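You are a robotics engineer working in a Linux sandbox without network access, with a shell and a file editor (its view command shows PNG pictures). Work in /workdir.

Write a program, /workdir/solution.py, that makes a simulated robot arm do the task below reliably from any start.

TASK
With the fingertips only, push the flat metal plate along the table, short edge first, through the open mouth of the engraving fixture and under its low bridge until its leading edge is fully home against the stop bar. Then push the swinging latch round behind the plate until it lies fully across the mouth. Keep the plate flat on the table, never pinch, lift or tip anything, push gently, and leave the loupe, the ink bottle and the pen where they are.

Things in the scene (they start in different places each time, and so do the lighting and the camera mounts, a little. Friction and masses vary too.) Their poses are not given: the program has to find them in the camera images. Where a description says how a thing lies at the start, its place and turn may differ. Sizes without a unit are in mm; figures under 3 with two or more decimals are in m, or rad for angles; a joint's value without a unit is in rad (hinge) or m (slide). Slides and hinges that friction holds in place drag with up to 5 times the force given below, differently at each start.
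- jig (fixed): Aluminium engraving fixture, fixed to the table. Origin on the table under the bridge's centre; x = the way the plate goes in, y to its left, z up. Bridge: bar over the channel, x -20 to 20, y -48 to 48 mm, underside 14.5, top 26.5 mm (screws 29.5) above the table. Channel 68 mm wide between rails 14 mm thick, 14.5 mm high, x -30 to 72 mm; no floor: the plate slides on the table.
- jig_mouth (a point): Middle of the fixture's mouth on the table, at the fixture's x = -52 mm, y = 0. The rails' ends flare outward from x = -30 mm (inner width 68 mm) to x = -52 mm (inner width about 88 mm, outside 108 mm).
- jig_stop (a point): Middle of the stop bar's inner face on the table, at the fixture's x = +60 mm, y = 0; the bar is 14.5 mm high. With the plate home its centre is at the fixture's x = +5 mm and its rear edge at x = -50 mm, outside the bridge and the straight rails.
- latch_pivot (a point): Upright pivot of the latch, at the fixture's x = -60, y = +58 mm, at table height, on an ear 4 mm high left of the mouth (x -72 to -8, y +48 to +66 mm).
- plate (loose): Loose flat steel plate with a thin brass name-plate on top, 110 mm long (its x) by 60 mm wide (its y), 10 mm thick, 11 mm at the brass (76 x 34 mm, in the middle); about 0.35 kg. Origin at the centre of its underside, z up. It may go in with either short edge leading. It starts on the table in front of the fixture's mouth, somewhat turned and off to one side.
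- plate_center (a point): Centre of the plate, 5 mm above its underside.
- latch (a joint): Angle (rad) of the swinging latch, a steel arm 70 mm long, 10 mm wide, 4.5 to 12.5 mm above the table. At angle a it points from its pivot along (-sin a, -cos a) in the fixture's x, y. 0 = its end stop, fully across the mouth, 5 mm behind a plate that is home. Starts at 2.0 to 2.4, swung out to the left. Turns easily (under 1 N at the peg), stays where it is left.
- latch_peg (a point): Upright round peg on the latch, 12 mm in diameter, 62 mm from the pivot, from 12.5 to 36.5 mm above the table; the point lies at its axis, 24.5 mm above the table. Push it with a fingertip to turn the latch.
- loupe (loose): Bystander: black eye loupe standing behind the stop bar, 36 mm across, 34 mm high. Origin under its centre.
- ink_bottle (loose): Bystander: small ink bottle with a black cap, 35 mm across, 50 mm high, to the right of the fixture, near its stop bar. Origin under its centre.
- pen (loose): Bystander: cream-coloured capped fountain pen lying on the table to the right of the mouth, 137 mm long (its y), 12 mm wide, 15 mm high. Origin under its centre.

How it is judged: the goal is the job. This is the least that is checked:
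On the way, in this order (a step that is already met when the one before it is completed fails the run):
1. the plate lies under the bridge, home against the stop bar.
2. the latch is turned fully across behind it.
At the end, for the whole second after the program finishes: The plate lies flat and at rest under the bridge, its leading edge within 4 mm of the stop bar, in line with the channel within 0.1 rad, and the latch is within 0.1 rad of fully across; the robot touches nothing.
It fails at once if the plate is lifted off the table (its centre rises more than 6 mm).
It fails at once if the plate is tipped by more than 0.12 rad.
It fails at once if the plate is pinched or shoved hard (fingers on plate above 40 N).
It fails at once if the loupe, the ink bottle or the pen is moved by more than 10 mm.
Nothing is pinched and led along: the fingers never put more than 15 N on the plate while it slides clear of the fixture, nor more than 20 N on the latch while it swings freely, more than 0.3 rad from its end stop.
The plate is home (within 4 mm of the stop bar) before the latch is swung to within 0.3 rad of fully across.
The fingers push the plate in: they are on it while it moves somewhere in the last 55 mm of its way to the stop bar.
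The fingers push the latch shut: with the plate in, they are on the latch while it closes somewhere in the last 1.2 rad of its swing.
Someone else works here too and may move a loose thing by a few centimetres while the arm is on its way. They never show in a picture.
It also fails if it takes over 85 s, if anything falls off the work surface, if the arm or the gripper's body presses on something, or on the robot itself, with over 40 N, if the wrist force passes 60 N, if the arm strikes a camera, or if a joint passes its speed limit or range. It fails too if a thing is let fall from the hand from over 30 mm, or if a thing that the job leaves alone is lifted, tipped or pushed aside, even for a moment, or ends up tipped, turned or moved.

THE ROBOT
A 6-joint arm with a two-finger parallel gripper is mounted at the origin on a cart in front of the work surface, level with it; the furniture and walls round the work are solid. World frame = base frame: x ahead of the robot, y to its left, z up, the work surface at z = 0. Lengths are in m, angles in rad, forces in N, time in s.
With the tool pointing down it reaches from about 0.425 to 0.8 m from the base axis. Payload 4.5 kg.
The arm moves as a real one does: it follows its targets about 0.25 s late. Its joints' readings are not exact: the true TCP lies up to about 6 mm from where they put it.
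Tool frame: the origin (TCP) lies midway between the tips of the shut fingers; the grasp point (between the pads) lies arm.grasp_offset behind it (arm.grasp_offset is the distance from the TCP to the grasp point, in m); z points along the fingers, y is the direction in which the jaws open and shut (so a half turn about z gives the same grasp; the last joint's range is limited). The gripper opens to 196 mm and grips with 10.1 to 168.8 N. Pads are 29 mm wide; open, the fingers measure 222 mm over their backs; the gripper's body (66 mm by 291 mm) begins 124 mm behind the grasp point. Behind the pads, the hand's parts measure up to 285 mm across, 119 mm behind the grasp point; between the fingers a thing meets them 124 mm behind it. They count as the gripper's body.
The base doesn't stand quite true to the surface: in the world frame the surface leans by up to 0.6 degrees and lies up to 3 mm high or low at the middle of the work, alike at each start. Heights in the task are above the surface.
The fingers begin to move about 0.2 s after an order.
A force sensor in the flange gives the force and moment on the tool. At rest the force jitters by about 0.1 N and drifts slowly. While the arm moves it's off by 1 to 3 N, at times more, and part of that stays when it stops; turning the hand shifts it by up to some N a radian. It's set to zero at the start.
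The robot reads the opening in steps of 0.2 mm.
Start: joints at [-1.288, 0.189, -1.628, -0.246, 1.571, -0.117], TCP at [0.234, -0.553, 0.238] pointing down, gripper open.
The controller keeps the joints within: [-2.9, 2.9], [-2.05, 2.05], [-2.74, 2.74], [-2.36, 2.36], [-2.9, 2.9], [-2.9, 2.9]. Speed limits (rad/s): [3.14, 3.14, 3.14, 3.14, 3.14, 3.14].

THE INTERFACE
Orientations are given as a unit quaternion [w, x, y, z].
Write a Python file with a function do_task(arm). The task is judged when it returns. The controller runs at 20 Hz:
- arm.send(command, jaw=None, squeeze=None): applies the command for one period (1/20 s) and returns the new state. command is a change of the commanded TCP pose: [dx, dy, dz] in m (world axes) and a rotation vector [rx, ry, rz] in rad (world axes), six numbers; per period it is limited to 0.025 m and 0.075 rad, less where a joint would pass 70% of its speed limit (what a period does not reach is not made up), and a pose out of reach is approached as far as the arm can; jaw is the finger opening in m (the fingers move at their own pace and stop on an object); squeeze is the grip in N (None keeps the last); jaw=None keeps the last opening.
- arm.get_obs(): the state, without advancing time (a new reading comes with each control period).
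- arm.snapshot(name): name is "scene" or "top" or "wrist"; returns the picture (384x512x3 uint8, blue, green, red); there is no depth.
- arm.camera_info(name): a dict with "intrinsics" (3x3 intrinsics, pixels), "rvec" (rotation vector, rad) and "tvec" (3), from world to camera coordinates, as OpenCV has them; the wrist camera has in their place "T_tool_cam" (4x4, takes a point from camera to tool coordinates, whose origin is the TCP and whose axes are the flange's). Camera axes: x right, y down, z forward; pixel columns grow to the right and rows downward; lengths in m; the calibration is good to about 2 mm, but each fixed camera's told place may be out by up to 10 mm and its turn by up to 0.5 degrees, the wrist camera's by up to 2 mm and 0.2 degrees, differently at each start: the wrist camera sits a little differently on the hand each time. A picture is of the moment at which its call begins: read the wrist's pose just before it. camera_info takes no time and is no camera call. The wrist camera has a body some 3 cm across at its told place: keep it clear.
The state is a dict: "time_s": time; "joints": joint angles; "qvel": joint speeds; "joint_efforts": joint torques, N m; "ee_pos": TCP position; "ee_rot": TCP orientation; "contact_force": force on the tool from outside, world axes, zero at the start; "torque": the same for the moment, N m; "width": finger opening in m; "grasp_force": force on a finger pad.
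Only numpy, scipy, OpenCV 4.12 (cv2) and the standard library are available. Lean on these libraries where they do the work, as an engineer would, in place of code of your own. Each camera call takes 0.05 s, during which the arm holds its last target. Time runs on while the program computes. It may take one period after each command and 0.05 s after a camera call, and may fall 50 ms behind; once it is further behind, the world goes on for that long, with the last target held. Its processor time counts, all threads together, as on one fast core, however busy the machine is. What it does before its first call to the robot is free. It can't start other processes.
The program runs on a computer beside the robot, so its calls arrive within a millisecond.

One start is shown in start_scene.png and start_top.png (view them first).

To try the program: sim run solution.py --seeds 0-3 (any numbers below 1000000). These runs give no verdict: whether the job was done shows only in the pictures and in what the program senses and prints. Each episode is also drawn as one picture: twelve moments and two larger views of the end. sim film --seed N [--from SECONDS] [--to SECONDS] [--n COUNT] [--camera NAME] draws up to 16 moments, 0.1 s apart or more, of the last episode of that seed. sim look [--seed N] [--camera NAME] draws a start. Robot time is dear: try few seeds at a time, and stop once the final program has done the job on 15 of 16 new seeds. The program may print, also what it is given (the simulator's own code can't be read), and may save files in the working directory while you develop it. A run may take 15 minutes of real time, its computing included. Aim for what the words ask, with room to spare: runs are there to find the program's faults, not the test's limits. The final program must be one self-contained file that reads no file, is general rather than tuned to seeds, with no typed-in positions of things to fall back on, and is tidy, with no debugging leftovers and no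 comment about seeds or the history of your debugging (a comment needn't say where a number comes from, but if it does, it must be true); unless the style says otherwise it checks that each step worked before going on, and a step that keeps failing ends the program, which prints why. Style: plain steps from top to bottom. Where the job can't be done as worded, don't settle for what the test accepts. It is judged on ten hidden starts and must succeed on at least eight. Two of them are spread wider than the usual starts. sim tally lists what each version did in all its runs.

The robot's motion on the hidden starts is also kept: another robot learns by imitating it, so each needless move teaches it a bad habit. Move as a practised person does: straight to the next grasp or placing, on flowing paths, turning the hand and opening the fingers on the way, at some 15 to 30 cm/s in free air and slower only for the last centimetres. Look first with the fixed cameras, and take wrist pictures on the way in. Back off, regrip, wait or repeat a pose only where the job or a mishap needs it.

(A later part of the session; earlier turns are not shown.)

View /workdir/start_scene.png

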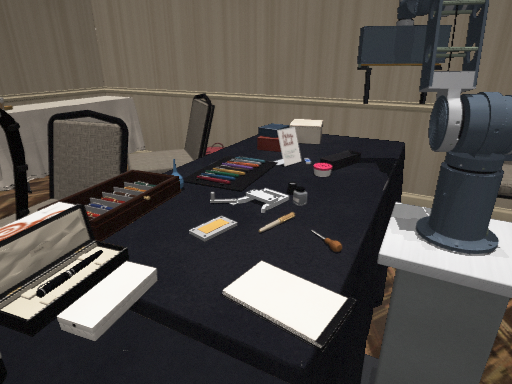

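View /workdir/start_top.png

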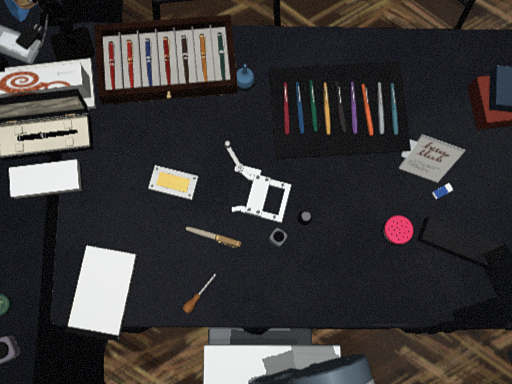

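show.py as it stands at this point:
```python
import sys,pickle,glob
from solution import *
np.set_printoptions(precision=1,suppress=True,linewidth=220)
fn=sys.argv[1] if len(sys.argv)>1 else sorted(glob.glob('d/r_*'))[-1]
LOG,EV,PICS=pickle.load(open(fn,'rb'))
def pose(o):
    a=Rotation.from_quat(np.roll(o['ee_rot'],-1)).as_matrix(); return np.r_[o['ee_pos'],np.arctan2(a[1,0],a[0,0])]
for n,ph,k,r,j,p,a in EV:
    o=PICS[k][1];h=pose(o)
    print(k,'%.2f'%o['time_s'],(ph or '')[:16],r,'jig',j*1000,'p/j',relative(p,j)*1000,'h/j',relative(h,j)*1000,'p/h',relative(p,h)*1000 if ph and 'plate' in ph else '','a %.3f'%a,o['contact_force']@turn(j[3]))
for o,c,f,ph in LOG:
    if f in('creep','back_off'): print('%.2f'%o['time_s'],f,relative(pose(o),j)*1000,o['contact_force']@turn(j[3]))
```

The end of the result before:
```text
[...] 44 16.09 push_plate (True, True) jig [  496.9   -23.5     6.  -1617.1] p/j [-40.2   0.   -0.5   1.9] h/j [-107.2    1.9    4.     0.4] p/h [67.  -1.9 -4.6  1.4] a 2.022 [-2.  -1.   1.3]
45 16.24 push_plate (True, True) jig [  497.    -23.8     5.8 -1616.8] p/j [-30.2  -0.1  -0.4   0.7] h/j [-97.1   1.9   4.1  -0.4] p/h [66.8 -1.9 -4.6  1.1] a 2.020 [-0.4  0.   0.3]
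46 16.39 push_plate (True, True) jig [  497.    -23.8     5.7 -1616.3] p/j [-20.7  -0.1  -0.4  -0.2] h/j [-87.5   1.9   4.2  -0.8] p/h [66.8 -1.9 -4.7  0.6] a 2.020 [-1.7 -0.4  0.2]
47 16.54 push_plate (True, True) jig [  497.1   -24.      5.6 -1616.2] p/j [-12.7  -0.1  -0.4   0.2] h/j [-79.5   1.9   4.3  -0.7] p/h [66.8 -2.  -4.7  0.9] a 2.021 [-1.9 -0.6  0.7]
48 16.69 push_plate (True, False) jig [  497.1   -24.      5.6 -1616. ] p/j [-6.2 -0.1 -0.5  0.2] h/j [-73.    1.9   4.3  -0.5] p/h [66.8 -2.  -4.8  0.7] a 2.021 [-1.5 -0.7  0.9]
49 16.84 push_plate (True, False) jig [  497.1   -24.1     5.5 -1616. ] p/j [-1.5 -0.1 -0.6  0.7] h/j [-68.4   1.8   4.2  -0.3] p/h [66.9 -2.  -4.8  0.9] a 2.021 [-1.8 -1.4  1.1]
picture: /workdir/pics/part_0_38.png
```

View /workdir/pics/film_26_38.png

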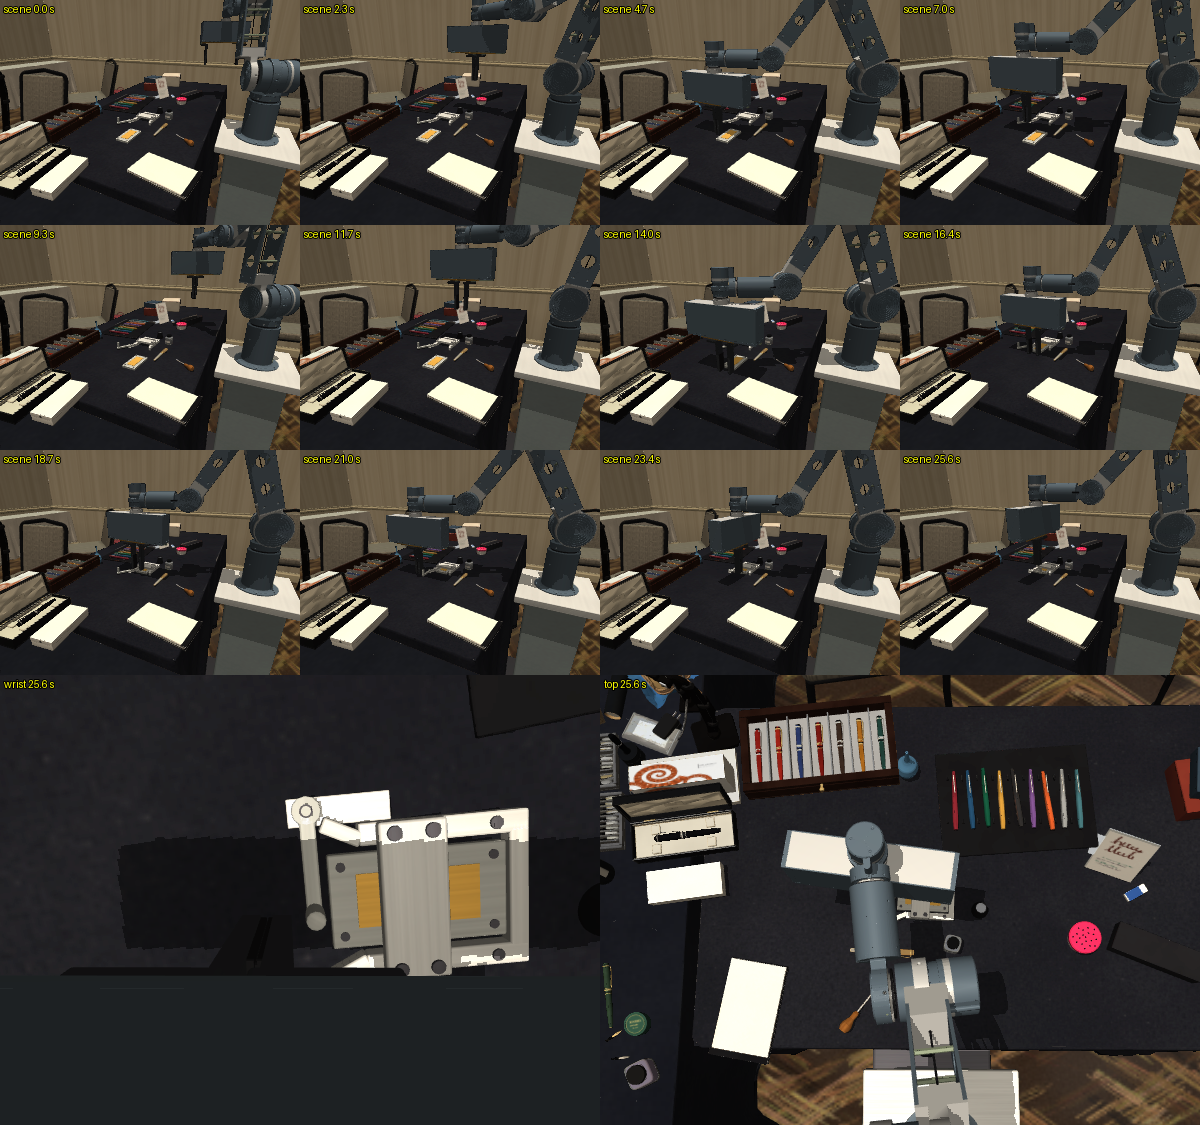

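```bash
cd /workdir; cat > stress2.py <<'E'

_sp=Scene.sight_plate; _st={'true':None,'n':0,'m':0}
def _sight(self,view):
    if _st['n']==0 and LOG[-1][0]['ee_pos'][2]>.075:
        if _st['true'] is not None: self.plate=_st['true']
        r=_sp(self,view); _st['true']=self.plate.copy(); self.plate=compose(self.plate,[.03,.02,0,.1]); return r
    return _sp(self,view)
Scene.sight_plate=_sight
_tk=ticks
def ticks(s):
    ph=CUR.get('ph')
    if ph=='push_plate':
        _st['n']+=1
        return range({1:9,2:13}.get(_st['n'],100))
    if ph=='swing_latch':
        _st['m']+=1
        return range({1:10}.get(_st['m'],100))
    return _tk(s)
E
cat dev.py stress2.py > dev3.py; sim run dev3.py --seeds 11,15 | grep -v printed; python3 show.py | grep -v -e fly_ -e creep -e back_off| cut -c1-190
```

```text
seed 11: ran (22.57 s, 0.28 s of it while the program computed)
  peaks (forces smoothed over 0.04 s; joint_speed as a share of its limit): {'wrist_N': 8.83, 'joint_speed': 0.45}
    Plate not home: the push took too long
    Plate not home: the push took too long
    Latch not shut: the swing took too long
    Done: plate 0.0 mm from the stop bar, latch at -0.002 rad.
    /workdir/d/r_218478_2109.pkl
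    top rel [-224.3   14.4    0.  -180. ] wrist rel [-65.1   0.1  -0.1   2.6] jig [  470.3    20.9     5.  -1870.9]
    push_plate n 90 max jump 6.0 fz -1.7 1.1
    swing_latch n 71 max jump 8.1 fz -5.7 2.6
    j6 max 2.70 j3 min -2.34
seed 15: ran (21.67 s, 0.28 s of it while the program computed)
  peaks (forces smoothed over 0.04 s; joint_speed as a share of its limit): {'wrist_N': 2.59, 'joint_speed': 0.44}
    Plate not home: the push took too long
    Plate not home: the push took too long
    Stopped: the wrist camera does not show the plate
    /workdir/d/r_218487_2110.pkl
    top rel [-205.6  -21.8    0.   -60. ] wrist rel [-46.4   2.6  -3.7  -6. ] jig [  484.     30.9     9.4 -1860.7]
    push_plate n 52 max jump 4.6 fz -1.3 2.2
    j6 max 2.35 j3 min -2.23
seed 11 drawn, picture: /workdir/pics/film_28_11.png
seed 15 drawn, picture: /workdir/pics/film_28_15.png
2 run
0 0.00  None jig [  480.     35.      0.  -1861.6] p/j [-205.6  -21.8    0.   -60. ] h/j [633.3 -67.8 237.9 690.6] p/h  a 2.200 [0. 0. 0.]
20 3.09 land_behind_plat False jig [  485.6    31.3     7.6 -1861.9] p/j [-207.6  -28.3   -7.6  -59.7] h/j [-96.5 -31.9 196.7 -60. ] p/h [-111.2   -3.  -204.3    0.2] a 2.152 [2.2 1.  2.3]
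21 3.24 land_behind_plat False jig [  485.6    31.3     7.6 -1861.9] p/j [-207.6  -28.3   -7.6  -59.7] h/j [-138.2  -29.5  189.2  -57.4] p/h [ -69.4   -2.7 -196.7   -2.3] a 2.152 [ 0.2 -0.8 
22 3.39 land_behind_plat False jig [  485.6    31.3     7.6 -1861.9] p/j [-207.6  -28.3   -7.6  -59.7] h/j [-177.1  -25.   171.   -19.5] p/h [ -30.4   -3.9 -178.6  -40.2] a 2.152 [0.8 0.8 1.
23 3.54 land_behind_plat True jig [  485.6    31.3     7.6 -1861.9] p/j [-208.   -21.1    0.8  -86.1] h/j [-209.4  -20.1  146.7   14.1] p/h [   1.3   -1.1 -145.9 -100.2] a 2.152 [ 0.2 -0.4 -
24 3.69 land_behind_plat True jig [  485.6    31.3     7.6 -1861.9] p/j [-207.4  -21.5    3.7  -88.5] h/j [-232.7  -16.1  120.3   29.9] p/h [  25.2   -6.2 -116.6 -118.4] a 2.152 [-0.9 -2.2  
25 3.84 land_behind_plat True jig [  485.6    31.3     7.6 -1861.9] p/j [-207.2  -21.4    1.1  -90.4] h/j [-245.9  -10.5   93.4   25.6] p/h [  38.3  -11.9  -92.3 -116.1] a 2.152 [ 0.   0.8 -
26 3.99 land_behind_plat True jig [  485.6    31.3     7.6 -1861.9] p/j [-206.9  -21.9   -1.   -90. ] h/j [-251.6   -6.3   66.8   17.8] p/h [  44.4  -16.4  -67.8 -107.9] a 2.152 [1.5 1.8 0.9
27 4.14 land_behind_plat True jig [  485.6    31.3     7.6 -1861.9] p/j [-206.6  -22.2   -1.3  -90.5] h/j [-253.2   -4.9   41.7   10.3] p/h [  46.4  -17.8  -43.  -100.8] a 2.152 [ 2.8 -0.  -
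28 4.29 land_behind_plat True jig [  485.6    31.3     7.6 -1861.9] p/j [-206.5  -22.4   -1.4  -92.4] h/j [-254.8   -5.2   25.6  -29.7] p/h [ 48.8 -15.7 -27.1 -62.6] a 2.152 [ 0.7  0.5 -0.2]
29 4.44 land_behind_plat True jig [  485.6    31.3     7.6 -1861.9] p/j [-206.5  -22.4   -0.6  -90.9] h/j [-256.1   -5.8   22.8  -64.3] p/h [ 50.6 -13.3 -23.5 -26.6] a 2.152 [ 1.9  1.7 -1. ]
30 4.59 land_behind_plat True jig [  485.6    31.3     7.6 -1861.9] p/j [-207.1  -22.2    3.   -90.5] h/j [-260.1   -7.    34.6  -81.8] p/h [ 54.  -10.8 -31.6  -8.7] a 2.152 [1.7 1.8 0. ]
31 4.74 land_behind_plat True jig [  485.6    31.3     7.6 -1861.9] p/j [-207.6  -22.4    4.1  -90.6] h/j [-270.3   -9.6   51.   -88.2] p/h [ 63.5  -7.2 -46.9  -2.4] a 2.152 [-0.3  2.9  0.8]
32 4.89 land_behind_plat True jig [  485.6    31.3     7.6 -1861.9] p/j [-207.2  -22.3    0.8  -90.4] h/j [-278.7  -12.4   58.8  -89.8] p/h [ 72.1  -3.4 -58.   -0.6] a 2.152 [0.1 3.2 0.7]
33 5.04 land_behind_plat True jig [  485.6    31.3     7.6 -1861.9] p/j [-207.   -22.    -1.3  -89.7] h/j [-283.2  -13.7   54.1  -90.2] p/h [ 76.7  -1.5 -55.4   0.6] a 2.152 [1.2 2.5 3. ]
34 5.19 land_behind_plat True jig [  485.6    31.3     7.6 -1861.9] p/j [-206.5  -22.3   -2.1  -91. ] h/j [-284.8  -14.2   37.4  -90.4] p/h [ 78.6  -1.  -39.6  -0.6] a 2.152 [0.4 1.6 1. ]
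35 5.34 land_behind_plat True jig [  485.6    31.3     7.6 -1861.9] p/j [-206.4  -22.3   -2.5  -90.4] h/j [-284.9  -14.5   20.3  -90.2] p/h [ 78.9  -0.7 -22.8  -0.2] a 2.152 [ 1.7  3.  -0.4]
36 5.49 push_plate (True, False) jig [  485.6    31.3     5.1 -1861.9] p/j [-206.4  -22.3    0.   -90.7] h/j [-284.6  -14.8   12.3  -90.4] p/h [ 78.6  -0.4 -12.3  -0.3] a 2.152 [1.1 1.6 0.3]
37 5.64 push_plate (True, False) jig [  485.6    31.3     5.1 -1861.9] p/j [-206.1  -22.3    0.   -90.7] h/j [-282.3  -15.5    7.7  -90.6] p/h [76.4  0.1 -7.7 -0.1] a 2.152 [-0.5  1.6 -0.1]
38 5.79 push_plate (True, False) jig [  485.6    31.3     5.1 -1861.9] p/j [-206.   -22.3    0.   -89.5] h/j [-276.2  -16.4    4.8  -87.8] p/h [70.5  0.3 -4.8 -1.7] a 2.152 [ 0.2  1.9 -0.4]
39 5.94 push_plate (True, False) jig [  485.6    31.3     5.1 -1861.9] p/j [-201.5  -22.9    0.   -45. ] h/j [-268.6  -21.1    4.6  -42.3] p/h [67.2  1.1 -4.6 -2.7] a 2.152 [ 0.3  1.5 -0.6]
40 6.09 push_plate (True, False) jig [  485.6    31.3     5.1 -1861.9] p/j [-191.8  -25.     0.2   22.7] h/j [-259.2  -27.8    4.6   25. ] p/h [67.4  1.1 -4.5 -2.3] a 2.152 [-1.3  1.   0.2]
41 6.24 push_plate (True, False) jig [  485.6    31.3     5.1 -1861.9] p/j [-181.8  -26.2    0.2   84.7] h/j [-248.6  -33.2    4.6   87.2] p/h [67.2  1.1 -4.4 -2.5] a 2.152 [-0.6  2.1  2.2]
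42 6.39 push_plate (True, False) jig [  485.6    31.3     5.1 -1861.9] p/j [-171.3  -26.2    0.2  132.8] h/j [-237.8  -36.4    4.6  135.2] p/h [67.2  1.1 -4.3 -2.4] a 2.152 [0.2 1.4 0. ]
43 6.54 push_plate (True, False) jig [  485.6    31.3     5.1 -1861.9] p/j [-160.9  -25.1    0.2  165.3] h/j [-227.   -37.5    4.6  167.9] p/h [67.2  1.1 -4.3 -2.6] a 2.152 [-0.9  0.3 -0.3]
44 6.69 push_plate (True, False) jig [  485.6    31.3     5.1 -1861.9] p/j [-150.6  -22.9    0.2  183.6] h/j [-216.5  -36.4    4.8  186.1] p/h [67.2  1.1 -4.6 -2.5] a 2.152 [-0.4  0.3  0.1]
45 7.04 rise (False, False) jig [  485.6    31.3     5.1 -1861.9] p/j [-150.6  -22.9    0.2  183.6] h/j [-216.1  -35.     7.2  193. ] p/h  a 2.152 [0.  1.1 0. ]
46 7.19 land_behind_plat True jig [  485.6    31.3     5.1 -1861.9] p/j [-142.2  -20.4    1.6  187.7] h/j [-221.3  -36.3   16.4  193.4] p/h [ 80.7   0.4 -14.8  -5.6] a 2.152 [0.6 2.  0.3]
47 7.34 land_behind_plat True jig [  485.6    31.3     5.1 -1861.9] p/j [-141.9  -20.5    1.6  188.2] h/j [-224.5  -36.5   25.2  189.5] p/h [ 84.1   0.1 -23.6  -1.3] a 2.152 [-0.5  0.1  0.2]
48 7.49 land_behind_plat True jig [  485.6    31.3     5.1 -1861.9] p/j [-141.6  -20.2    1.8  187.8] h/j [-223.2  -36.2   33.6  187.7] p/h [ 83.1   0.4 -31.7   0.1] a 2.152 [0.3 1.2 1.6]
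49 7.64 land_behind_plat True jig [  485.6    31.3     5.1 -1861.9] p/j [-141.6  -20.3    1.2  189. ] h/j [-221.2  -34.9   36.1  187.9] p/h [ 80.8  -0.5 -34.9   1.1] a 2.152 [1.1 0.4 1.3]
50 7.79 land_behind_plat True jig [  485.6    31.3     5.1 -1861.9] p/j [-141.7  -20.4    0.4  189. ] h/j [-219.7  -34.5   27.   187.9] p/h [ 79.2  -0.8 -26.6   1.2] a 2.152 [1.3 1.2 1.2]
51 7.94 land_behind_plat True jig [  485.6    31.3     5.1 -1861.9] p/j [-141.6  -20.4    0.2  188.9] h/j [-218.7  -34.8   15.5  188.3] p/h [ 78.4  -0.3 -15.3   0.6] a 2.152 [ 1.6  0.7 -0.8]
52 8.09 push_plate (True, False) jig [  485.6    31.3     5.3 -1861.9] p/j [-141.7  -20.4    0.   188.2] h/j [-218.3  -34.9    9.   188.7] p/h [77.9 -0.2 -9.  -0.5] a 2.152 [-0.3  0.1  0.8]
53 8.24 push_plate (True, False) jig [  485.6    31.3     5.3 -1861.9] p/j [-141.4  -20.3    0.   188.2] h/j [-215.7  -34.3    6.5  189. ] p/h [75.6 -0.2 -6.5 -0.7] a 2.152 [-0.2  0.8  1.1]
54 8.39 push_plate (True, False) jig [  485.6    31.3     5.3 -1861.9] p/j [-141.2  -20.3    0.   188.2] h/j [-210.1  -33.6    4.6  188.9] p/h [70.1  0.1 -4.6 -0.7] a 2.152 [0.7 0.3 0.1]
55 8.54 push_plate (True, False) jig [  485.6    31.3     5.3 -1861.9] p/j [-136.6  -19.     0.   185.4] h/j [-202.7  -31.5    4.4  187.6] p/h [67.2  0.  -4.4 -2.2] a 2.152 [-0.6 -0.2 -0.2]
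56 8.69 push_plate (True, False) jig [  485.6    31.3     5.3 -1861.9] p/j [-127.6  -15.9    0.   176.6] h/j [-193.8  -27.9    4.7  178.9] p/h [67.3 -0.  -4.7 -2.3] a 2.152 [-0.7 -0.3 -0.1]
57 8.84 push_plate (True, True) jig [  485.6    31.3     5.3 -1861.9] p/j [-117.8  -12.1    0.1  156.5] h/j [-184.4  -22.7    4.9  158.8] p/h [67.4 -0.1 -4.8 -2.3] a 2.191 [-0.7 -0.2 -0.2]
58 8.99 push_plate (True, False) jig [  485.6    31.3     5.3 -1861.9] p/j [-107.9   -8.2    0.2  118.6] h/j [-174.8  -16.2    5.   120.9] p/h [67.4 -0.2 -4.8 -2.3] a 2.191 [-0.2  0.2 -0.1]
59 9.14 push_plate (True, False) jig [  485.6    31.3     5.3 -1861.9] p/j [-97.8  -4.5   0.3  69.8] h/j [-164.9   -9.2    5.1   72.5] p/h [67.3 -0.2 -4.8 -2.7] a 2.191 [-0.6  1.3 -0.5]
60 9.29 push_plate (True, False) jig [  485.6    31.3     5.3 -1861.9] p/j [-87.4  -1.7   0.3  29.8] h/j [-154.6   -3.7    5.2   32.6] p/h [67.3 -0.2 -4.9 -2.8] a 2.191 [-0.3  1.2  0.5]
61 9.44 push_plate (True, False) jig [  485.6    31.3     5.3 -1861.9] p/j [-76.9  -0.5   0.4   8.7] h/j [-144.2   -1.     5.3   10.9] p/h [67.3 -0.2 -4.9 -2.2] a 2.191 [-0.5  1.5 -1.2]
62 9.59 push_plate (True, False) jig [  485.6    31.3     5.3 -1861.9] p/j [-66.5   0.    0.4   0.5] h/j [-133.7    0.1    5.3    3.2] p/h [67.2 -0.2 -4.9 -2.6] a 2.191 [-0.2  0.5 -1.3]
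63 9.74 push_plate (True, False) jig [  485.6    31.3     5.3 -1861.9] p/j [-56.1   0.2   0.4  -2.1] h/j [-123.2    0.4    5.3    0.7] p/h [67.1 -0.3 -5.  -2.8] a 2.191 [-0.   1.  -0.1]
64 9.89 push_plate (True, False) jig [  485.6    31.3     5.3 -1861.9] p/j [-45.6   0.3   0.4  -3. ] h/j [-112.7    0.5    5.4    0.2] p/h [67.1 -0.3 -5.  -3.2] a 2.191 [-0.6  2.1 -0.2]
65 10.24 rise (True, True) jig [  485.6    31.3     5.3 -1861.9] p/j [-45.6   0.3   0.4  -3.4] h/j [-111.9    1.     7.2   -0.7] p/h  a 2.178 [0.8 1.4 0.2]
66 10.39 land_behind_plat (False, True) jig [  485.6    31.3     5.3 -1861.9] p/j [-45.6   0.3   0.4  -3.4] h/j [-117.3    0.7   16.6   -0.3] p/h [ 71.7  -0.4 -16.2  -3. ] a 2.182 [ 0.3 -0.1
66 10.39 land_behind_plat False jig [  485.6    31.3     5.3 -1861.9] p/j [-45.6   0.3   0.4  -3.4] h/j [-117.3    0.7   16.6   -0.3] p/h [ 71.7  -0.4 -16.2  -3. ] a 2.182 [ 0.3 -0.1  0.8]
67 10.54 land_behind_plat (False, True) jig [  485.6    31.3     5.3 -1861.9] p/j [-45.6   0.3   0.4  -3.4] h/j [-120.5    0.8   25.5   -1.5] p/h [ 74.9  -0.5 -25.1  -1.9] a 2.181 [-0.6  0.7
67 10.54 land_behind_plat False jig [  485.6    31.3     5.3 -1861.9] p/j [-45.6   0.3   0.4  -3.4] h/j [-120.5    0.8   25.5   -1.5] p/h [ 74.9  -0.5 -25.1  -1.9] a 2.181 [-0.6  0.7 -0.2]
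68 10.69 land_behind_plat (False, True) jig [  485.6    31.3     5.3 -1861.9] p/j [-45.6   0.3   0.4  -3.4] h/j [-116.1    0.5   38.1   -2.3] p/h [ 70.5  -0.  -37.8  -1. ] a 2.185 [ 0.3  1.8
68 10.69 land_behind_plat False jig [  485.6    31.3     5.3 -1861.9] p/j [-45.6   0.3   0.4  -3.4] h/j [-116.1    0.5   38.1   -2.3] p/h [ 70.5  -0.  -37.8  -1. ] a 2.185 [ 0.3  1.8 -1.5]
69 10.84 land_behind_plat (True, True) jig [  483.3    29.      5.5 -1861.8] p/j [-48.4   2.5   0.2  -5.5] h/j [-109.4    2.5   58.5   -3. ] p/h [ 61.    0.1 -58.3  -2.5] a 2.179 [1.2 2.  1.
69 10.84 land_behind_plat True jig [  483.3    29.      5.5 -1861.8] p/j [-48.4   2.5   0.2  -5.5] h/j [-109.4    2.5   58.5   -3. ] p/h [ 61.    0.1 -58.3  -2.5] a 2.179 [1.2 2.  1.5]
70 10.99 land_behind_plat (True, True) jig [  483.8    30.2     5.7 -1861.5] p/j [-47.1   2.6  -0.   -5.2] h/j [-102.2    2.9   81.9   -3.8] p/h [ 55.1  -0.1 -82.   -1.4] a 2.180 [0.7 1.1 0.
70 10.99 land_behind_plat True jig [  483.8    30.2     5.7 -1861.5] p/j [-47.1   2.6  -0.   -5.2] h/j [-102.2    2.9   81.9   -3.8] p/h [ 55.1  -0.1 -82.   -1.4] a 2.180 [0.7 1.1 0.4]
71 11.14 land_behind_plat (False, True) jig [  484.     31.1     5.9 -1861.4] p/j [-46.2   2.6  -0.2  -5.3] h/j [-105.1    3.4   98.7   -4.6] p/h [ 58.9  -0.6 -99.   -0.7] a 2.180 [1.6 0.7 2
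71 11.14 land_behind_plat False jig [  484.     31.1     5.9 -1861.4] p/j [-46.2   2.6  -0.2  -5.3] h/j [-105.1    3.4   98.7   -4.6] p/h [ 58.9  -0.6 -99.   -0.7] a 2.180 [1.6 0.7 2.5]
72 11.29 land_behind_plat (False, True) jig [  483.9    31.2     6.1 -1861.3] p/j [-46.1   2.7  -0.4  -5.4] h/j [-114.     3.6  103.9   -5.3] p/h [  67.9   -0.5 -104.3   -0.1] a 2.181 [0.5 1
72 11.29 land_behind_plat False jig [  483.9    31.2     6.1 -1861.3] p/j [-46.1   2.7  -0.4  -5.4] h/j [-114.     3.6  103.9   -5.3] p/h [  67.9   -0.5 -104.3   -0.1] a 2.181 [0.5 1.2 0.8]
73 11.44 land_behind_plat (False, True) jig [  483.6    30.8     6.2 -1861.3] p/j [-46.6   2.9  -0.5  -5.4] h/j [-117.3    3.   107.5   -5.2] p/h [  70.7    0.2 -108.    -0.2] a 2.184 [ 0.1 
73 11.44 land_behind_plat False jig [  483.6    30.8     6.2 -1861.3] p/j [-46.6   2.9  -0.5  -5.4] h/j [-117.3    3.   107.5   -5.2] p/h [  70.7    0.2 -108.    -0.2] a 2.184 [ 0.1  2.  -1.
74 11.59 land_behind_plat (False, True) jig [  483.8    29.8     6.4 -1861.1] p/j [-47.4   2.4  -0.7  -5.6] h/j [-111.6    2.8  122.5   -5.4] p/h [  64.2   -0.  -123.2   -0.2] a 2.180 [0.4 1
74 11.59 land_behind_plat False jig [  483.8    29.8     6.4 -1861.1] p/j [-47.4   2.4  -0.7  -5.6] h/j [-111.6    2.8  122.5   -5.4] p/h [  64.2   -0.  -123.2   -0.2] a 2.180 [0.4 1.7 2.5]
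75 11.74 land_behind_plat (False, True) jig [  484.     30.2     6.5 -1861.1] p/j [-47.1   2.4  -0.8  -5.6] h/j [-103.7    3.   136.5   -5.4] p/h [  56.7   -0.4 -137.4   -0.1] a 2.180 [1.6 1
75 11.74 land_behind_plat False jig [  484.     30.2     6.5 -1861.1] p/j [-47.1   2.4  -0.8  -5.6] h/j [-103.7    3.   136.5   -5.4] p/h [  56.7   -0.4 -137.4   -0.1] a 2.180 [1.6 1.5 2.3]
76 11.89 land_behind_plat (False, True) jig [  484.     30.6     6.6 -1860.7] p/j [-46.7   2.4  -1.   -5.9] h/j [-99.3   3.4 140.1  -5.9] p/h [  52.6   -0.7 -141.    -0.1] a 2.181 [1.3 1.6 2
76 11.89 land_behind_plat False jig [  484.     30.6     6.6 -1860.7] p/j [-46.7   2.4  -1.   -5.9] h/j [-99.3   3.4 140.1  -5.9] p/h [  52.6   -0.7 -141.    -0.1] a 2.181 [1.3 1.6 2.8]
77 12.04 land_behind_plat (False, True) jig [  484.     30.7     6.7 -1860.6] p/j [-46.5   2.5  -1.   -6.1] h/j [-97.3   3.3 132.9  -6.1] p/h [  50.7   -0.5 -134.    -0. ] a 2.181 [0.9 0.2 1
77 12.04 land_behind_plat False jig [  484.     30.7     6.7 -1860.6] p/j [-46.5   2.5  -1.   -6.1] h/j [-97.3   3.3 132.9  -6.1] p/h [  50.7   -0.5 -134.    -0. ] a 2.181 [0.9 0.2 1.1]
78 12.19 land_behind_plat (False, True) jig [  484.     30.8     6.8 -1861. ] p/j [-46.5   2.5  -1.2  -5.6] h/j [-96.5   2.9 125.   -5.7] p/h [  50.    -0.1 -126.1    0.1] a 2.181 [1.8 1.8 1
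78 12.19 land_behind_plat False jig [  484.     30.8     6.8 -1861. ] p/j [-46.5   2.5  -1.2  -5.6] h/j [-96.5   2.9 125.   -5.7] p/h [  50.    -0.1 -126.1    0.1] a 2.181 [1.8 1.8 1.2]
< truncated lines 97-123 >
...96.1   3.  117.9  -4.9] p/h [  49.7   -0.2 -120.5    0. ] a 2.179 [1.1 1.7 1
92 14.29 land_behind_plat False jig [  484.     30.8     8.3 -1861.8] p/j [-46.4   2.5  -2.6  -4.9] h/j [-96.1   3.  117.9  -4.9] p/h [  49.7   -0.2 -120.5    0. ] a 2.179 [1.1 1.7 1.1]
93 14.44 land_behind_plat (False, True) jig [  484.     30.8     8.4 -1861.7] p/j [-46.4   2.5  -2.7  -5. ] h/j [-96.1   3.  117.8  -5. ] p/h [  49.7   -0.3 -120.5   -0. ] a 2.179 [1.1 1.6 1
93 14.44 land_behind_plat False jig [  484.     30.8     8.4 -1861.7] p/j [-46.4   2.5  -2.7  -5. ] h/j [-96.1   3.  117.8  -5. ] p/h [  49.7   -0.3 -120.5   -0. ] a 2.179 [1.1 1.6 1.2]
94 14.59 land_behind_plat (False, True) jig [  483.9    30.8     8.5 -1861.6] p/j [-46.5   2.6  -2.8  -5.1] h/j [-96.1   3.  117.7  -5.1] p/h [  49.6   -0.2 -120.5    0. ] a 2.180 [1.1 1.4 1
94 14.59 land_behind_plat False jig [  483.9    30.8     8.5 -1861.6] p/j [-46.5   2.6  -2.8  -5.1] h/j [-96.1   3.  117.7  -5.1] p/h [  49.6   -0.2 -120.5    0. ] a 2.180 [1.1 1.4 1.1]
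95 14.74 land_behind_plat (False, True) jig [  483.9    30.9     8.5 -1861.5] p/j [-46.4   2.5  -2.8  -5.1] h/j [-96.1   3.  117.7  -5.1] p/h [  49.6   -0.2 -120.5    0. ] a 2.181 [1.1 1.7 0
95 14.74 land_behind_plat False jig [  483.9    30.9     8.5 -1861.5] p/j [-46.4   2.5  -2.8  -5.1] h/j [-96.1   3.  117.7  -5.1] p/h [  49.6   -0.2 -120.5    0. ] a 2.181 [1.1 1.7 0.9]
96 14.89 land_behind_plat (False, True) jig [  484.     30.9     8.6 -1861.5] p/j [-46.4   2.5  -2.9  -5.2] h/j [-96.1   3.  117.6  -5.2] p/h [  49.6   -0.2 -120.5   -0. ] a 2.180 [1.2 1.7 1
96 14.89 land_behind_plat False jig [  484.     30.9     8.6 -1861.5] p/j [-46.4   2.5  -2.9  -5.2] h/j [-96.1   3.  117.6  -5.2] p/h [  49.6   -0.2 -120.5   -0. ] a 2.180 [1.2 1.7 1.1]
97 15.04 land_behind_plat (False, True) jig [  484.     30.9     8.6 -1861.4] p/j [-46.4   2.5  -3.   -5.3] h/j [-96.1   3.1 117.5  -5.3] p/h [  49.6   -0.2 -120.5    0. ] a 2.180 [1.1 1.7 0
97 15.04 land_behind_plat False jig [  484.     30.9     8.6 -1861.4] p/j [-46.4   2.5  -3.   -5.3] h/j [-96.1   3.1 117.5  -5.3] p/h [  49.6   -0.2 -120.5    0. ] a 2.180 [1.1 1.7 0.9]
98 15.19 land_behind_plat (False, True) jig [  484.     30.9     8.7 -1861.3] p/j [-46.4   2.6  -3.   -5.4] h/j [-96.1   3.1 117.5  -5.4] p/h [  49.6   -0.2 -120.5   -0. ] a 2.179 [1.2 1.7 0
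98 15.19 land_behind_plat False jig [  484.     30.9     8.7 -1861.3] p/j [-46.4   2.6  -3.   -5.4] h/j [-96.1   3.1 117.5  -5.4] p/h [  49.6   -0.2 -120.5   -0. ] a 2.179 [1.2 1.7 0.8]
99 15.34 land_behind_plat (False, True) jig [  483.9    30.9     8.7 -1861.3] p/j [-46.4   2.6  -3.1  -5.4] h/j [-96.1   3.1 117.4  -5.4] p/h [  49.6   -0.2 -120.5    0. ] a 2.180 [0.9 1.6 0
99 15.34 land_behind_plat False jig [  483.9    30.9     8.7 -1861.3] p/j [-46.4   2.6  -3.1  -5.4] h/j [-96.1   3.1 117.4  -5.4] p/h [  49.6   -0.2 -120.5    0. ] a 2.180 [0.9 1.6 0.9]
100 15.49 land_behind_plat (False, True) jig [  483.9    30.9     8.8 -1861.4] p/j [-46.4   2.6  -3.1  -5.3] h/j [-96.1   3.1 117.4  -5.3] p/h [  49.6   -0.2 -120.5    0. ] a 2.180 [1.2 1.6 
100 15.49 land_behind_plat False jig [  483.9    30.9     8.8 -1861.4] p/j [-46.4   2.6  -3.1  -5.3] h/j [-96.1   3.1 117.4  -5.3] p/h [  49.6   -0.2 -120.5    0. ] a 2.180 [1.2 1.6 1. ]
101 15.64 land_behind_plat (False, True) jig [  484.     30.9     8.8 -1861.2] p/j [-46.4   2.6  -3.2  -5.4] h/j [-96.1   3.1 117.4  -5.4] p/h [  49.6   -0.2 -120.5   -0. ] a 2.180 [1.3 1.6 
101 15.64 land_behind_plat False jig [  484.     30.9     8.8 -1861.2] p/j [-46.4   2.6  -3.2  -5.4] h/j [-96.1   3.1 117.4  -5.4] p/h [  49.6   -0.2 -120.5   -0. ] a 2.180 [1.3 1.6 1.1]
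102 15.79 land_behind_plat (False, True) jig [  483.9    30.9     8.9 -1861.2] p/j [-46.4   2.6  -3.2  -5.5] h/j [-96.1   3.1 117.3  -5.5] p/h [  49.6   -0.2 -120.5   -0. ] a 2.181 [1.1 1.5 
102 15.79 land_behind_plat False jig [  483.9    30.9     8.9 -1861.2] p/j [-46.4   2.6  -3.2  -5.5] h/j [-96.1   3.1 117.3  -5.5] p/h [  49.6   -0.2 -120.5   -0. ] a 2.181 [1.1 1.5 0.9]
103 15.94 land_behind_plat (False, True) jig [  484.     30.9     8.9 -1861.1] p/j [-46.4   2.6  -3.2  -5.6] h/j [-96.1   3.1 117.3  -5.6] p/h [  49.7   -0.2 -120.5   -0. ] a 2.180 [1.1 1.8 
103 15.94 land_behind_plat False jig [  484.     30.9     8.9 -1861.1] p/j [-46.4   2.6  -3.2  -5.6] h/j [-96.1   3.1 117.3  -5.6] p/h [  49.7   -0.2 -120.5   -0. ] a 2.180 [1.1 1.8 1.1]
104 16.09 land_behind_plat (False, True) jig [  484.     30.9     9.  -1861. ] p/j [-46.4   2.6  -3.3  -5.6] h/j [-96.    3.1 117.2  -5.7] p/h [  49.6   -0.2 -120.5    0. ] a 2.181 [1.1 1.9 
104 16.09 land_behind_plat False jig [  484.     30.9     9.  -1861. ] p/j [-46.4   2.6  -3.3  -5.6] h/j [-96.    3.1 117.2  -5.7] p/h [  49.6   -0.2 -120.5    0. ] a 2.181 [1.1 1.9 1. ]
105 16.24 land_behind_plat (False, True) jig [  483.9    30.9     9.  -1861. ] p/j [-46.4   2.6  -3.3  -5.7] h/j [-96.    3.1 117.2  -5.7] p/h [  49.6   -0.2 -120.5    0. ] a 2.181 [1.1 1.7 
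105 16.24 land_behind_plat False jig [  483.9    30.9     9.  -1861. ] p/j [-46.4   2.6  -3.3  -5.7] h/j [-96.    3.1 117.2  -5.7] p/h [  49.6   -0.2 -120.5    0. ] a 2.181 [1.1 1.7 0.9]
106 16.39 land_behind_plat (False, True) jig [  483.9    30.9     9.  -1861. ] p/j [-46.4   2.6  -3.3  -5.7] h/j [-96.    3.1 117.2  -5.7] p/h [  49.6   -0.2 -120.5   -0. ] a 2.181 [1.2 1.6 
106 16.39 land_behind_plat False jig [  483.9    30.9     9.  -1861. ] p/j [-46.4   2.6  -3.3  -5.7] h/j [-96.    3.1 117.2  -5.7] p/h [  49.6   -0.2 -120.5   -0. ] a 2.181 [1.2 1.6 0.9]
107 16.54 land_behind_plat (False, True) jig [  483.9    30.9     9.  -1860.9] p/j [-46.4   2.6  -3.4  -5.8] h/j [-96.    3.1 117.1  -5.8] p/h [  49.6   -0.2 -120.5    0. ] a 2.180 [1.  1.6 
107 16.54 land_behind_plat False jig [  483.9    30.9     9.  -1860.9] p/j [-46.4   2.6  -3.4  -5.8] h/j [-96.    3.1 117.1  -5.8] p/h [  49.6   -0.2 -120.5    0. ] a 2.180 [1.  1.6 1. ]
108 16.69 land_behind_plat (False, True) jig [  483.9    30.9     9.1 -1860.9] p/j [-46.4   2.6  -3.4  -5.8] h/j [-96.    3.1 117.1  -5.8] p/h [  49.6   -0.2 -120.5   -0. ] a 2.181 [1.  1.7 
108 16.69 land_behind_plat False jig [  483.9    30.9     9.1 -1860.9] p/j [-46.4   2.6  -3.4  -5.8] h/j [-96.    3.1 117.1  -5.8] p/h [  49.6   -0.2 -120.5   -0. ] a 2.181 [1.  1.7 1.1]
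109 16.84 land_behind_plat (False, True) jig [  483.9    30.9     9.1 -1860.9] p/j [-46.4   2.6  -3.4  -5.8] h/j [-96.    3.1 117.1  -5.8] p/h [  49.6   -0.2 -120.5   -0. ] a 2.181 [1.1 1.5 
109 16.84 land_behind_plat False jig [  483.9    30.9     9.1 -1860.9] p/j [-46.4   2.6  -3.4  -5.8] h/j [-96.    3.1 117.1  -5.8] p/h [  49.6   -0.2 -120.5   -0. ] a 2.181 [1.1 1.5 1.1]
110 16.99 land_behind_plat (False, True) jig [  484.     30.9     9.1 -1860.9] p/j [-46.4   2.6  -3.4  -5.8] h/j [-96.    3.1 117.1  -5.8] p/h [  49.6   -0.3 -120.5   -0. ] a 2.180 [1.2 1.7 
110 16.99 land_behind_plat False jig [  484.     30.9     9.1 -1860.9] p/j [-46.4   2.6  -3.4  -5.8] h/j [-96.    3.1 117.1  -5.8] p/h [  49.6   -0.3 -120.5   -0. ] a 2.180 [1.2 1.7 1.2]
111 17.14 land_behind_plat (False, True) jig [  483.9    30.9     9.2 -1861. ] p/j [-46.4   2.6  -3.5  -5.7] h/j [-96.    3.1 117.   -5.7] p/h [  49.6   -0.2 -120.5   -0. ] a 2.181 [1.  1.8 
111 17.14 land_behind_plat False jig [  483.9    30.9     9.2 -1861. ] p/j [-46.4   2.6  -3.5  -5.7] h/j [-96.    3.1 117.   -5.7] p/h [  49.6   -0.2 -120.5   -0. ] a 2.181 [1.  1.8 1.1]
112 17.29 land_behind_plat (False, True) jig [  483.9    30.9     9.2 -1861. ] p/j [-46.4   2.6  -3.5  -5.7] h/j [-96.    3.1 117.   -5.7] p/h [  49.6   -0.2 -120.5   -0. ] a 2.180 [1.1 1.6 
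112 17.29 land_behind_plat False jig [  483.9    30.9     9.2 -1861. ] p/j [-46.4   2.6  -3.5  -5.7] h/j [-96.    3.1 117.   -5.7] p/h [  49.6   -0.2 -120.5   -0. ] a 2.180 [1.1 1.6 1.1]
113 17.44 land_behind_plat (False, True) jig [  484.     30.9     9.2 -1860.9] p/j [-46.4   2.6  -3.5  -5.8] h/j [-96.    3.1 117.   -5.8] p/h [  49.6   -0.2 -120.5    0. ] a 2.181 [1.2 1.6 
113 17.44 land_behind_plat False jig [  484.     30.9     9.2 -1860.9] p/j [-46.4   2.6  -3.5  -5.8] h/j [-96.    3.1 117.   -5.8] p/h [  49.6   -0.2 -120.5    0. ] a 2.181 [1.2 1.6 0.8]
114 17.59 land_behind_plat (False, True) jig [  483.9    30.9     9.2 -1860.8] p/j [-46.4   2.6  -3.5  -5.9] h/j [-96.    3.1 117.   -5.9] p/h [  49.6   -0.2 -120.5   -0. ] a 2.181 [1.1 1.8 
114 17.59 land_behind_plat False jig [  483.9    30.9     9.2 -1860.8] p/j [-46.4   2.6  -3.5  -5.9] h/j [-96.    3.1 117.   -5.9] p/h [  49.6   -0.2 -120.5   -0. ] a 2.181 [1.1 1.8 1. ]
115 17.74 land_behind_plat (False, True) jig [  483.9    30.9     9.2 -1860.9] p/j [-46.4   2.6  -3.6  -5.8] h/j [-96.    3.1 117.   -5.8] p/h [  49.6   -0.2 -120.5   -0. ] a 2.180 [1.2 1.9 
115 17.74 land_behind_plat False jig [  483.9    30.9     9.2 -1860.9] p/j [-46.4   2.6  -3.6  -5.8] h/j [-96.    3.1 117.   -5.8] p/h [  49.6   -0.2 -120.5   -0. ] a 2.180 [1.2 1.9 0.8]
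116 17.89 land_behind_plat (False, True) jig [  483.9    30.9     9.3 -1860.8] p/j [-46.4   2.6  -3.6  -5.8] h/j [-96.    3.1 116.9  -5.8] p/h [  49.6   -0.2 -120.5   -0. ] a 2.181 [1.1 1.5 
116 17.89 land_behind_plat False jig [  483.9    30.9     9.3 -1860.8] p/j [-46.4   2.6  -3.6  -5.8] h/j [-96.    3.1 116.9  -5.8] p/h [  49.6   -0.2 -120.5   -0. ] a 2.181 [1.1 1.5 1. ]
117 18.04 land_behind_plat (False, True) jig [  483.9    30.9     9.3 -1860.8] p/j [-46.4   2.6  -3.6  -5.9] h/j [-96.    3.1 116.9  -5.9] p/h [  49.6   -0.2 -120.5    0. ] a 2.181 [1.2 1.6 
117 18.04 land_behind_plat False jig [  483.9    30.9     9.3 -1860.8] p/j [-46.4   2.6  -3.6  -5.9] h/j [-96.    3.1 116.9  -5.9] p/h [  49.6   -0.2 -120.5    0. ] a 2.181 [1.2 1.6 1.1]
118 18.19 land_behind_plat (False, True) jig [  483.9    30.9     9.3 -1860.7] p/j [-46.4   2.6  -3.6  -6. ] h/j [-96.    3.1 116.9  -5.9] p/h [  49.7   -0.2 -120.5   -0. ] a 2.181 [1.2 1.4 
118 18.19 land_behind_plat False jig [  483.9    30.9     9.3 -1860.7] p/j [-46.4   2.6  -3.6  -6. ] h/j [-96.    3.1 116.9  -5.9] p/h [  49.7   -0.2 -120.5   -0. ] a 2.181 [1.2 1.4 1. ]
119 18.34 land_behind_plat (False, True) jig [  483.9    30.9     9.3 -1860.7] p/j [-46.4   2.6  -3.6  -6. ] h/j [-96.    3.1 116.9  -5.9] p/h [  49.6   -0.2 -120.5   -0. ] a 2.180 [1.  1.7 
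119 18.34 land_behind_plat False jig [  483.9    30.9     9.3 -1860.7] p/j [-46.4   2.6  -3.6  -6. ] h/j [-96.    3.1 116.9  -5.9] p/h [  49.6   -0.2 -120.5   -0. ] a 2.180 [1.  1.7 1.4]
120 18.49 land_behind_plat (False, True) jig [  483.9    30.9     9.3 -1860.8] p/j [-46.4   2.6  -3.6  -5.9] h/j [-96.    3.1 116.9  -5.9] p/h [  49.6   -0.2 -120.5   -0. ] a 2.181 [1.1 1.6 
120 18.49 land_behind_plat False jig [  483.9    30.9     9.3 -1860.8] p/j [-46.4   2.6  -3.6  -5.9] h/j [-96.    3.1 116.9  -5.9] p/h [  49.6   -0.2 -120.5   -0. ] a 2.181 [1.1 1.6 0.8]
121 18.64 land_behind_plat (False, True) jig [  483.9    30.9     9.3 -1860.8] p/j [-46.4   2.6  -3.6  -5.9] h/j [-96.    3.1 116.8  -5.9] p/h [  49.6   -0.2 -120.5   -0. ] a 2.180 [1.3 1.6 
121 18.64 land_behind_plat False jig [  483.9    30.9     9.3 -1860.8] p/j [-46.4   2.6  -3.6  -5.9] h/j [-96.    3.1 116.8  -5.9] p/h [  49.6   -0.2 -120.5   -0. ] a 2.180 [1.3 1.6 1.2]
122 18.79 land_behind_plat (False, True) jig [  483.9    30.9     9.3 -1860.8] p/j [-46.4   2.6  -3.7  -5.9] h/j [-96.    3.1 116.8  -5.9] p/h [  49.6   -0.2 -120.5   -0. ] a 2.181 [1.1 1.5 
122 18.79 land_behind_plat False jig [  483.9    30.9     9.3 -1860.8] p/j [-46.4   2.6  -3.7  -5.9] h/j [-96.    3.1 116.8  -5.9] p/h [  49.6   -0.2 -120.5   -0. ] a 2.181 [1.1 1.5 0.8]
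123 18.94 land_behind_plat (False, True) jig [  484.     30.9     9.3 -1860.7] p/j [-46.4   2.6  -3.7  -6. ] h/j [-96.    3.1 116.8  -6. ] p/h [  49.7   -0.2 -120.5   -0. ] a 2.181 [1.  1.7 
123 18.94 land_behind_plat False jig [  484.     30.9     9.3 -1860.7] p/j [-46.4   2.6  -3.7  -6. ] h/j [-96.    3.1 116.8  -6. ] p/h [  49.7   -0.2 -120.5   -0. ] a 2.181 [1.  1.7 1.1]
124 19.09 land_behind_plat (False, True) jig [  483.9    30.9     9.4 -1860.6] p/j [-46.4   2.6  -3.7  -6.1] h/j [-96.    3.2 116.8  -6. ] p/h [  49.7   -0.2 -120.5   -0. ] a 2.181 [1.1 1.9 
124 19.09 land_behind_plat False jig [  483.9    30.9     9.4 -1860.6] p/j [-46.4   2.6  -3.7  -6.1] h/j [-96.    3.2 116.8  -6. ] p/h [  49.7   -0.2 -120.5   -0. ] a 2.181 [1.1 1.9 0.7]
125 19.24 land_behind_plat (False, True) jig [  484.     30.9     9.4 -1860.7] p/j [-46.4   2.6  -3.7  -6. ] h/j [-96.    3.1 116.8  -6. ] p/h [  49.6   -0.3 -120.5   -0. ] a 2.181 [1.1 1.5 
125 19.24 land_behind_plat False jig [  484.     30.9     9.4 -1860.7] p/j [-46.4   2.6  -3.7  -6. ] h/j [-96.    3.1 116.8  -6. ] p/h [  49.6   -0.3 -120.5   -0. ] a 2.181 [1.1 1.5 1.2]
126 19.39 land_behind_plat (False, True) jig [  484.     30.9     9.4 -1860.6] p/j [-46.4   2.6  -3.7  -6. ] h/j [-96.    3.1 116.8  -6. ] p/h [  49.6   -0.2 -120.5   -0. ] a 2.181 [1.2 1.4 
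126 19.39 land_behind_plat False jig [  484.     30.9     9.4 -1860.6] p/j [-46.4   2.6  -3.7  -6. ] h/j [-96.    3.1 116.8  -6. ] p/h [  49.6   -0.2 -120.5   -0. ] a 2.181 [1.2 1.4 0.9]
127 19.54 land_behind_plat (False, True) jig [  483.9    30.9     9.4 -1860.7] p/j [-46.4   2.6  -3.7  -5.9] h/j [-96.    3.1 116.8  -5.9] p/h [  49.6   -0.2 -120.5    0. ] a 2.181 [0.9 1.4 
127 19.54 land_behind_plat False jig [  483.9    30.9     9.4 -1860.7] p/j [-46.4   2.6  -3.7  -5.9] h/j [-96.    3.1 116.8  -5.9] p/h [  49.6   -0.2 -120.5    0. ] a 2.181 [0.9 1.4 1. ]
128 19.69 land_behind_plat (False, True) jig [  483.9    30.9     9.4 -1860.8] p/j [-46.4   2.6  -3.7  -5.9] h/j [-96.    3.1 116.8  -5.9] p/h [  49.6   -0.2 -120.5    0. ] a 2.181 [1.1 1.6 
128 19.69 land_behind_plat False jig [  483.9    30.9     9.4 -1860.8] p/j [-46.4   2.6  -3.7  -5.9] h/j [-96.    3.1 116.8  -5.9] p/h [  49.6   -0.2 -120.5    0. ] a 2.181 [1.1 1.6 1. ]
129 19.84 land_behind_plat (False, True) jig [  484.     30.9     9.4 -1860.7] p/j [-46.4   2.6  -3.7  -5.9] h/j [-96.    3.1 116.8  -5.9] p/h [  49.7   -0.2 -120.5   -0. ] a 2.181 [0.9 1.3 
129 19.84 land_behind_plat False jig [  484.     30.9     9.4 -1860.7] p/j [-46.4   2.6  -3.7  -5.9] h/j [-96.    3.1 116.8  -5.9] p/h [  49.7   -0.2 -120.5   -0. ] a 2.181 [0.9 1.3 0.9]
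130 19.99 land_behind_plat (False, True) jig [  483.9    30.9     9.4 -1860.7] p/j [-46.4   2.6  -3.7  -6. ] h/j [-96.    3.1 116.8  -6. ] p/h [  49.6   -0.2 -120.5   -0. ] a 2.180 [1.  1.4 
130 19.99 land_behind_plat False jig [  483.9    30.9     9.4 -1860.7] p/j [-46.4   2.6  -3.7  -6. ] h/j [-96.    3.1 116.8  -6. ] p/h [  49.6   -0.2 -120.5   -0. ] a 2.180 [1.  1.4 1. ]
131 20.14 land_behind_plat (False, True) jig [  484.     30.9     9.4 -1860.7] p/j [-46.4   2.6  -3.7  -6. ] h/j [-96.    3.1 116.8  -6. ] p/h [  49.6   -0.2 -120.5    0. ] a 2.181 [1.1 1.3 
131 20.14 land_behind_plat False jig [  484.     30.9     9.4 -1860.7] p/j [-46.4   2.6  -3.7  -6. ] h/j [-96.    3.1 116.8  -6. ] p/h [  49.6   -0.2 -120.5    0. ] a 2.181 [1.1 1.3 1. ]
```

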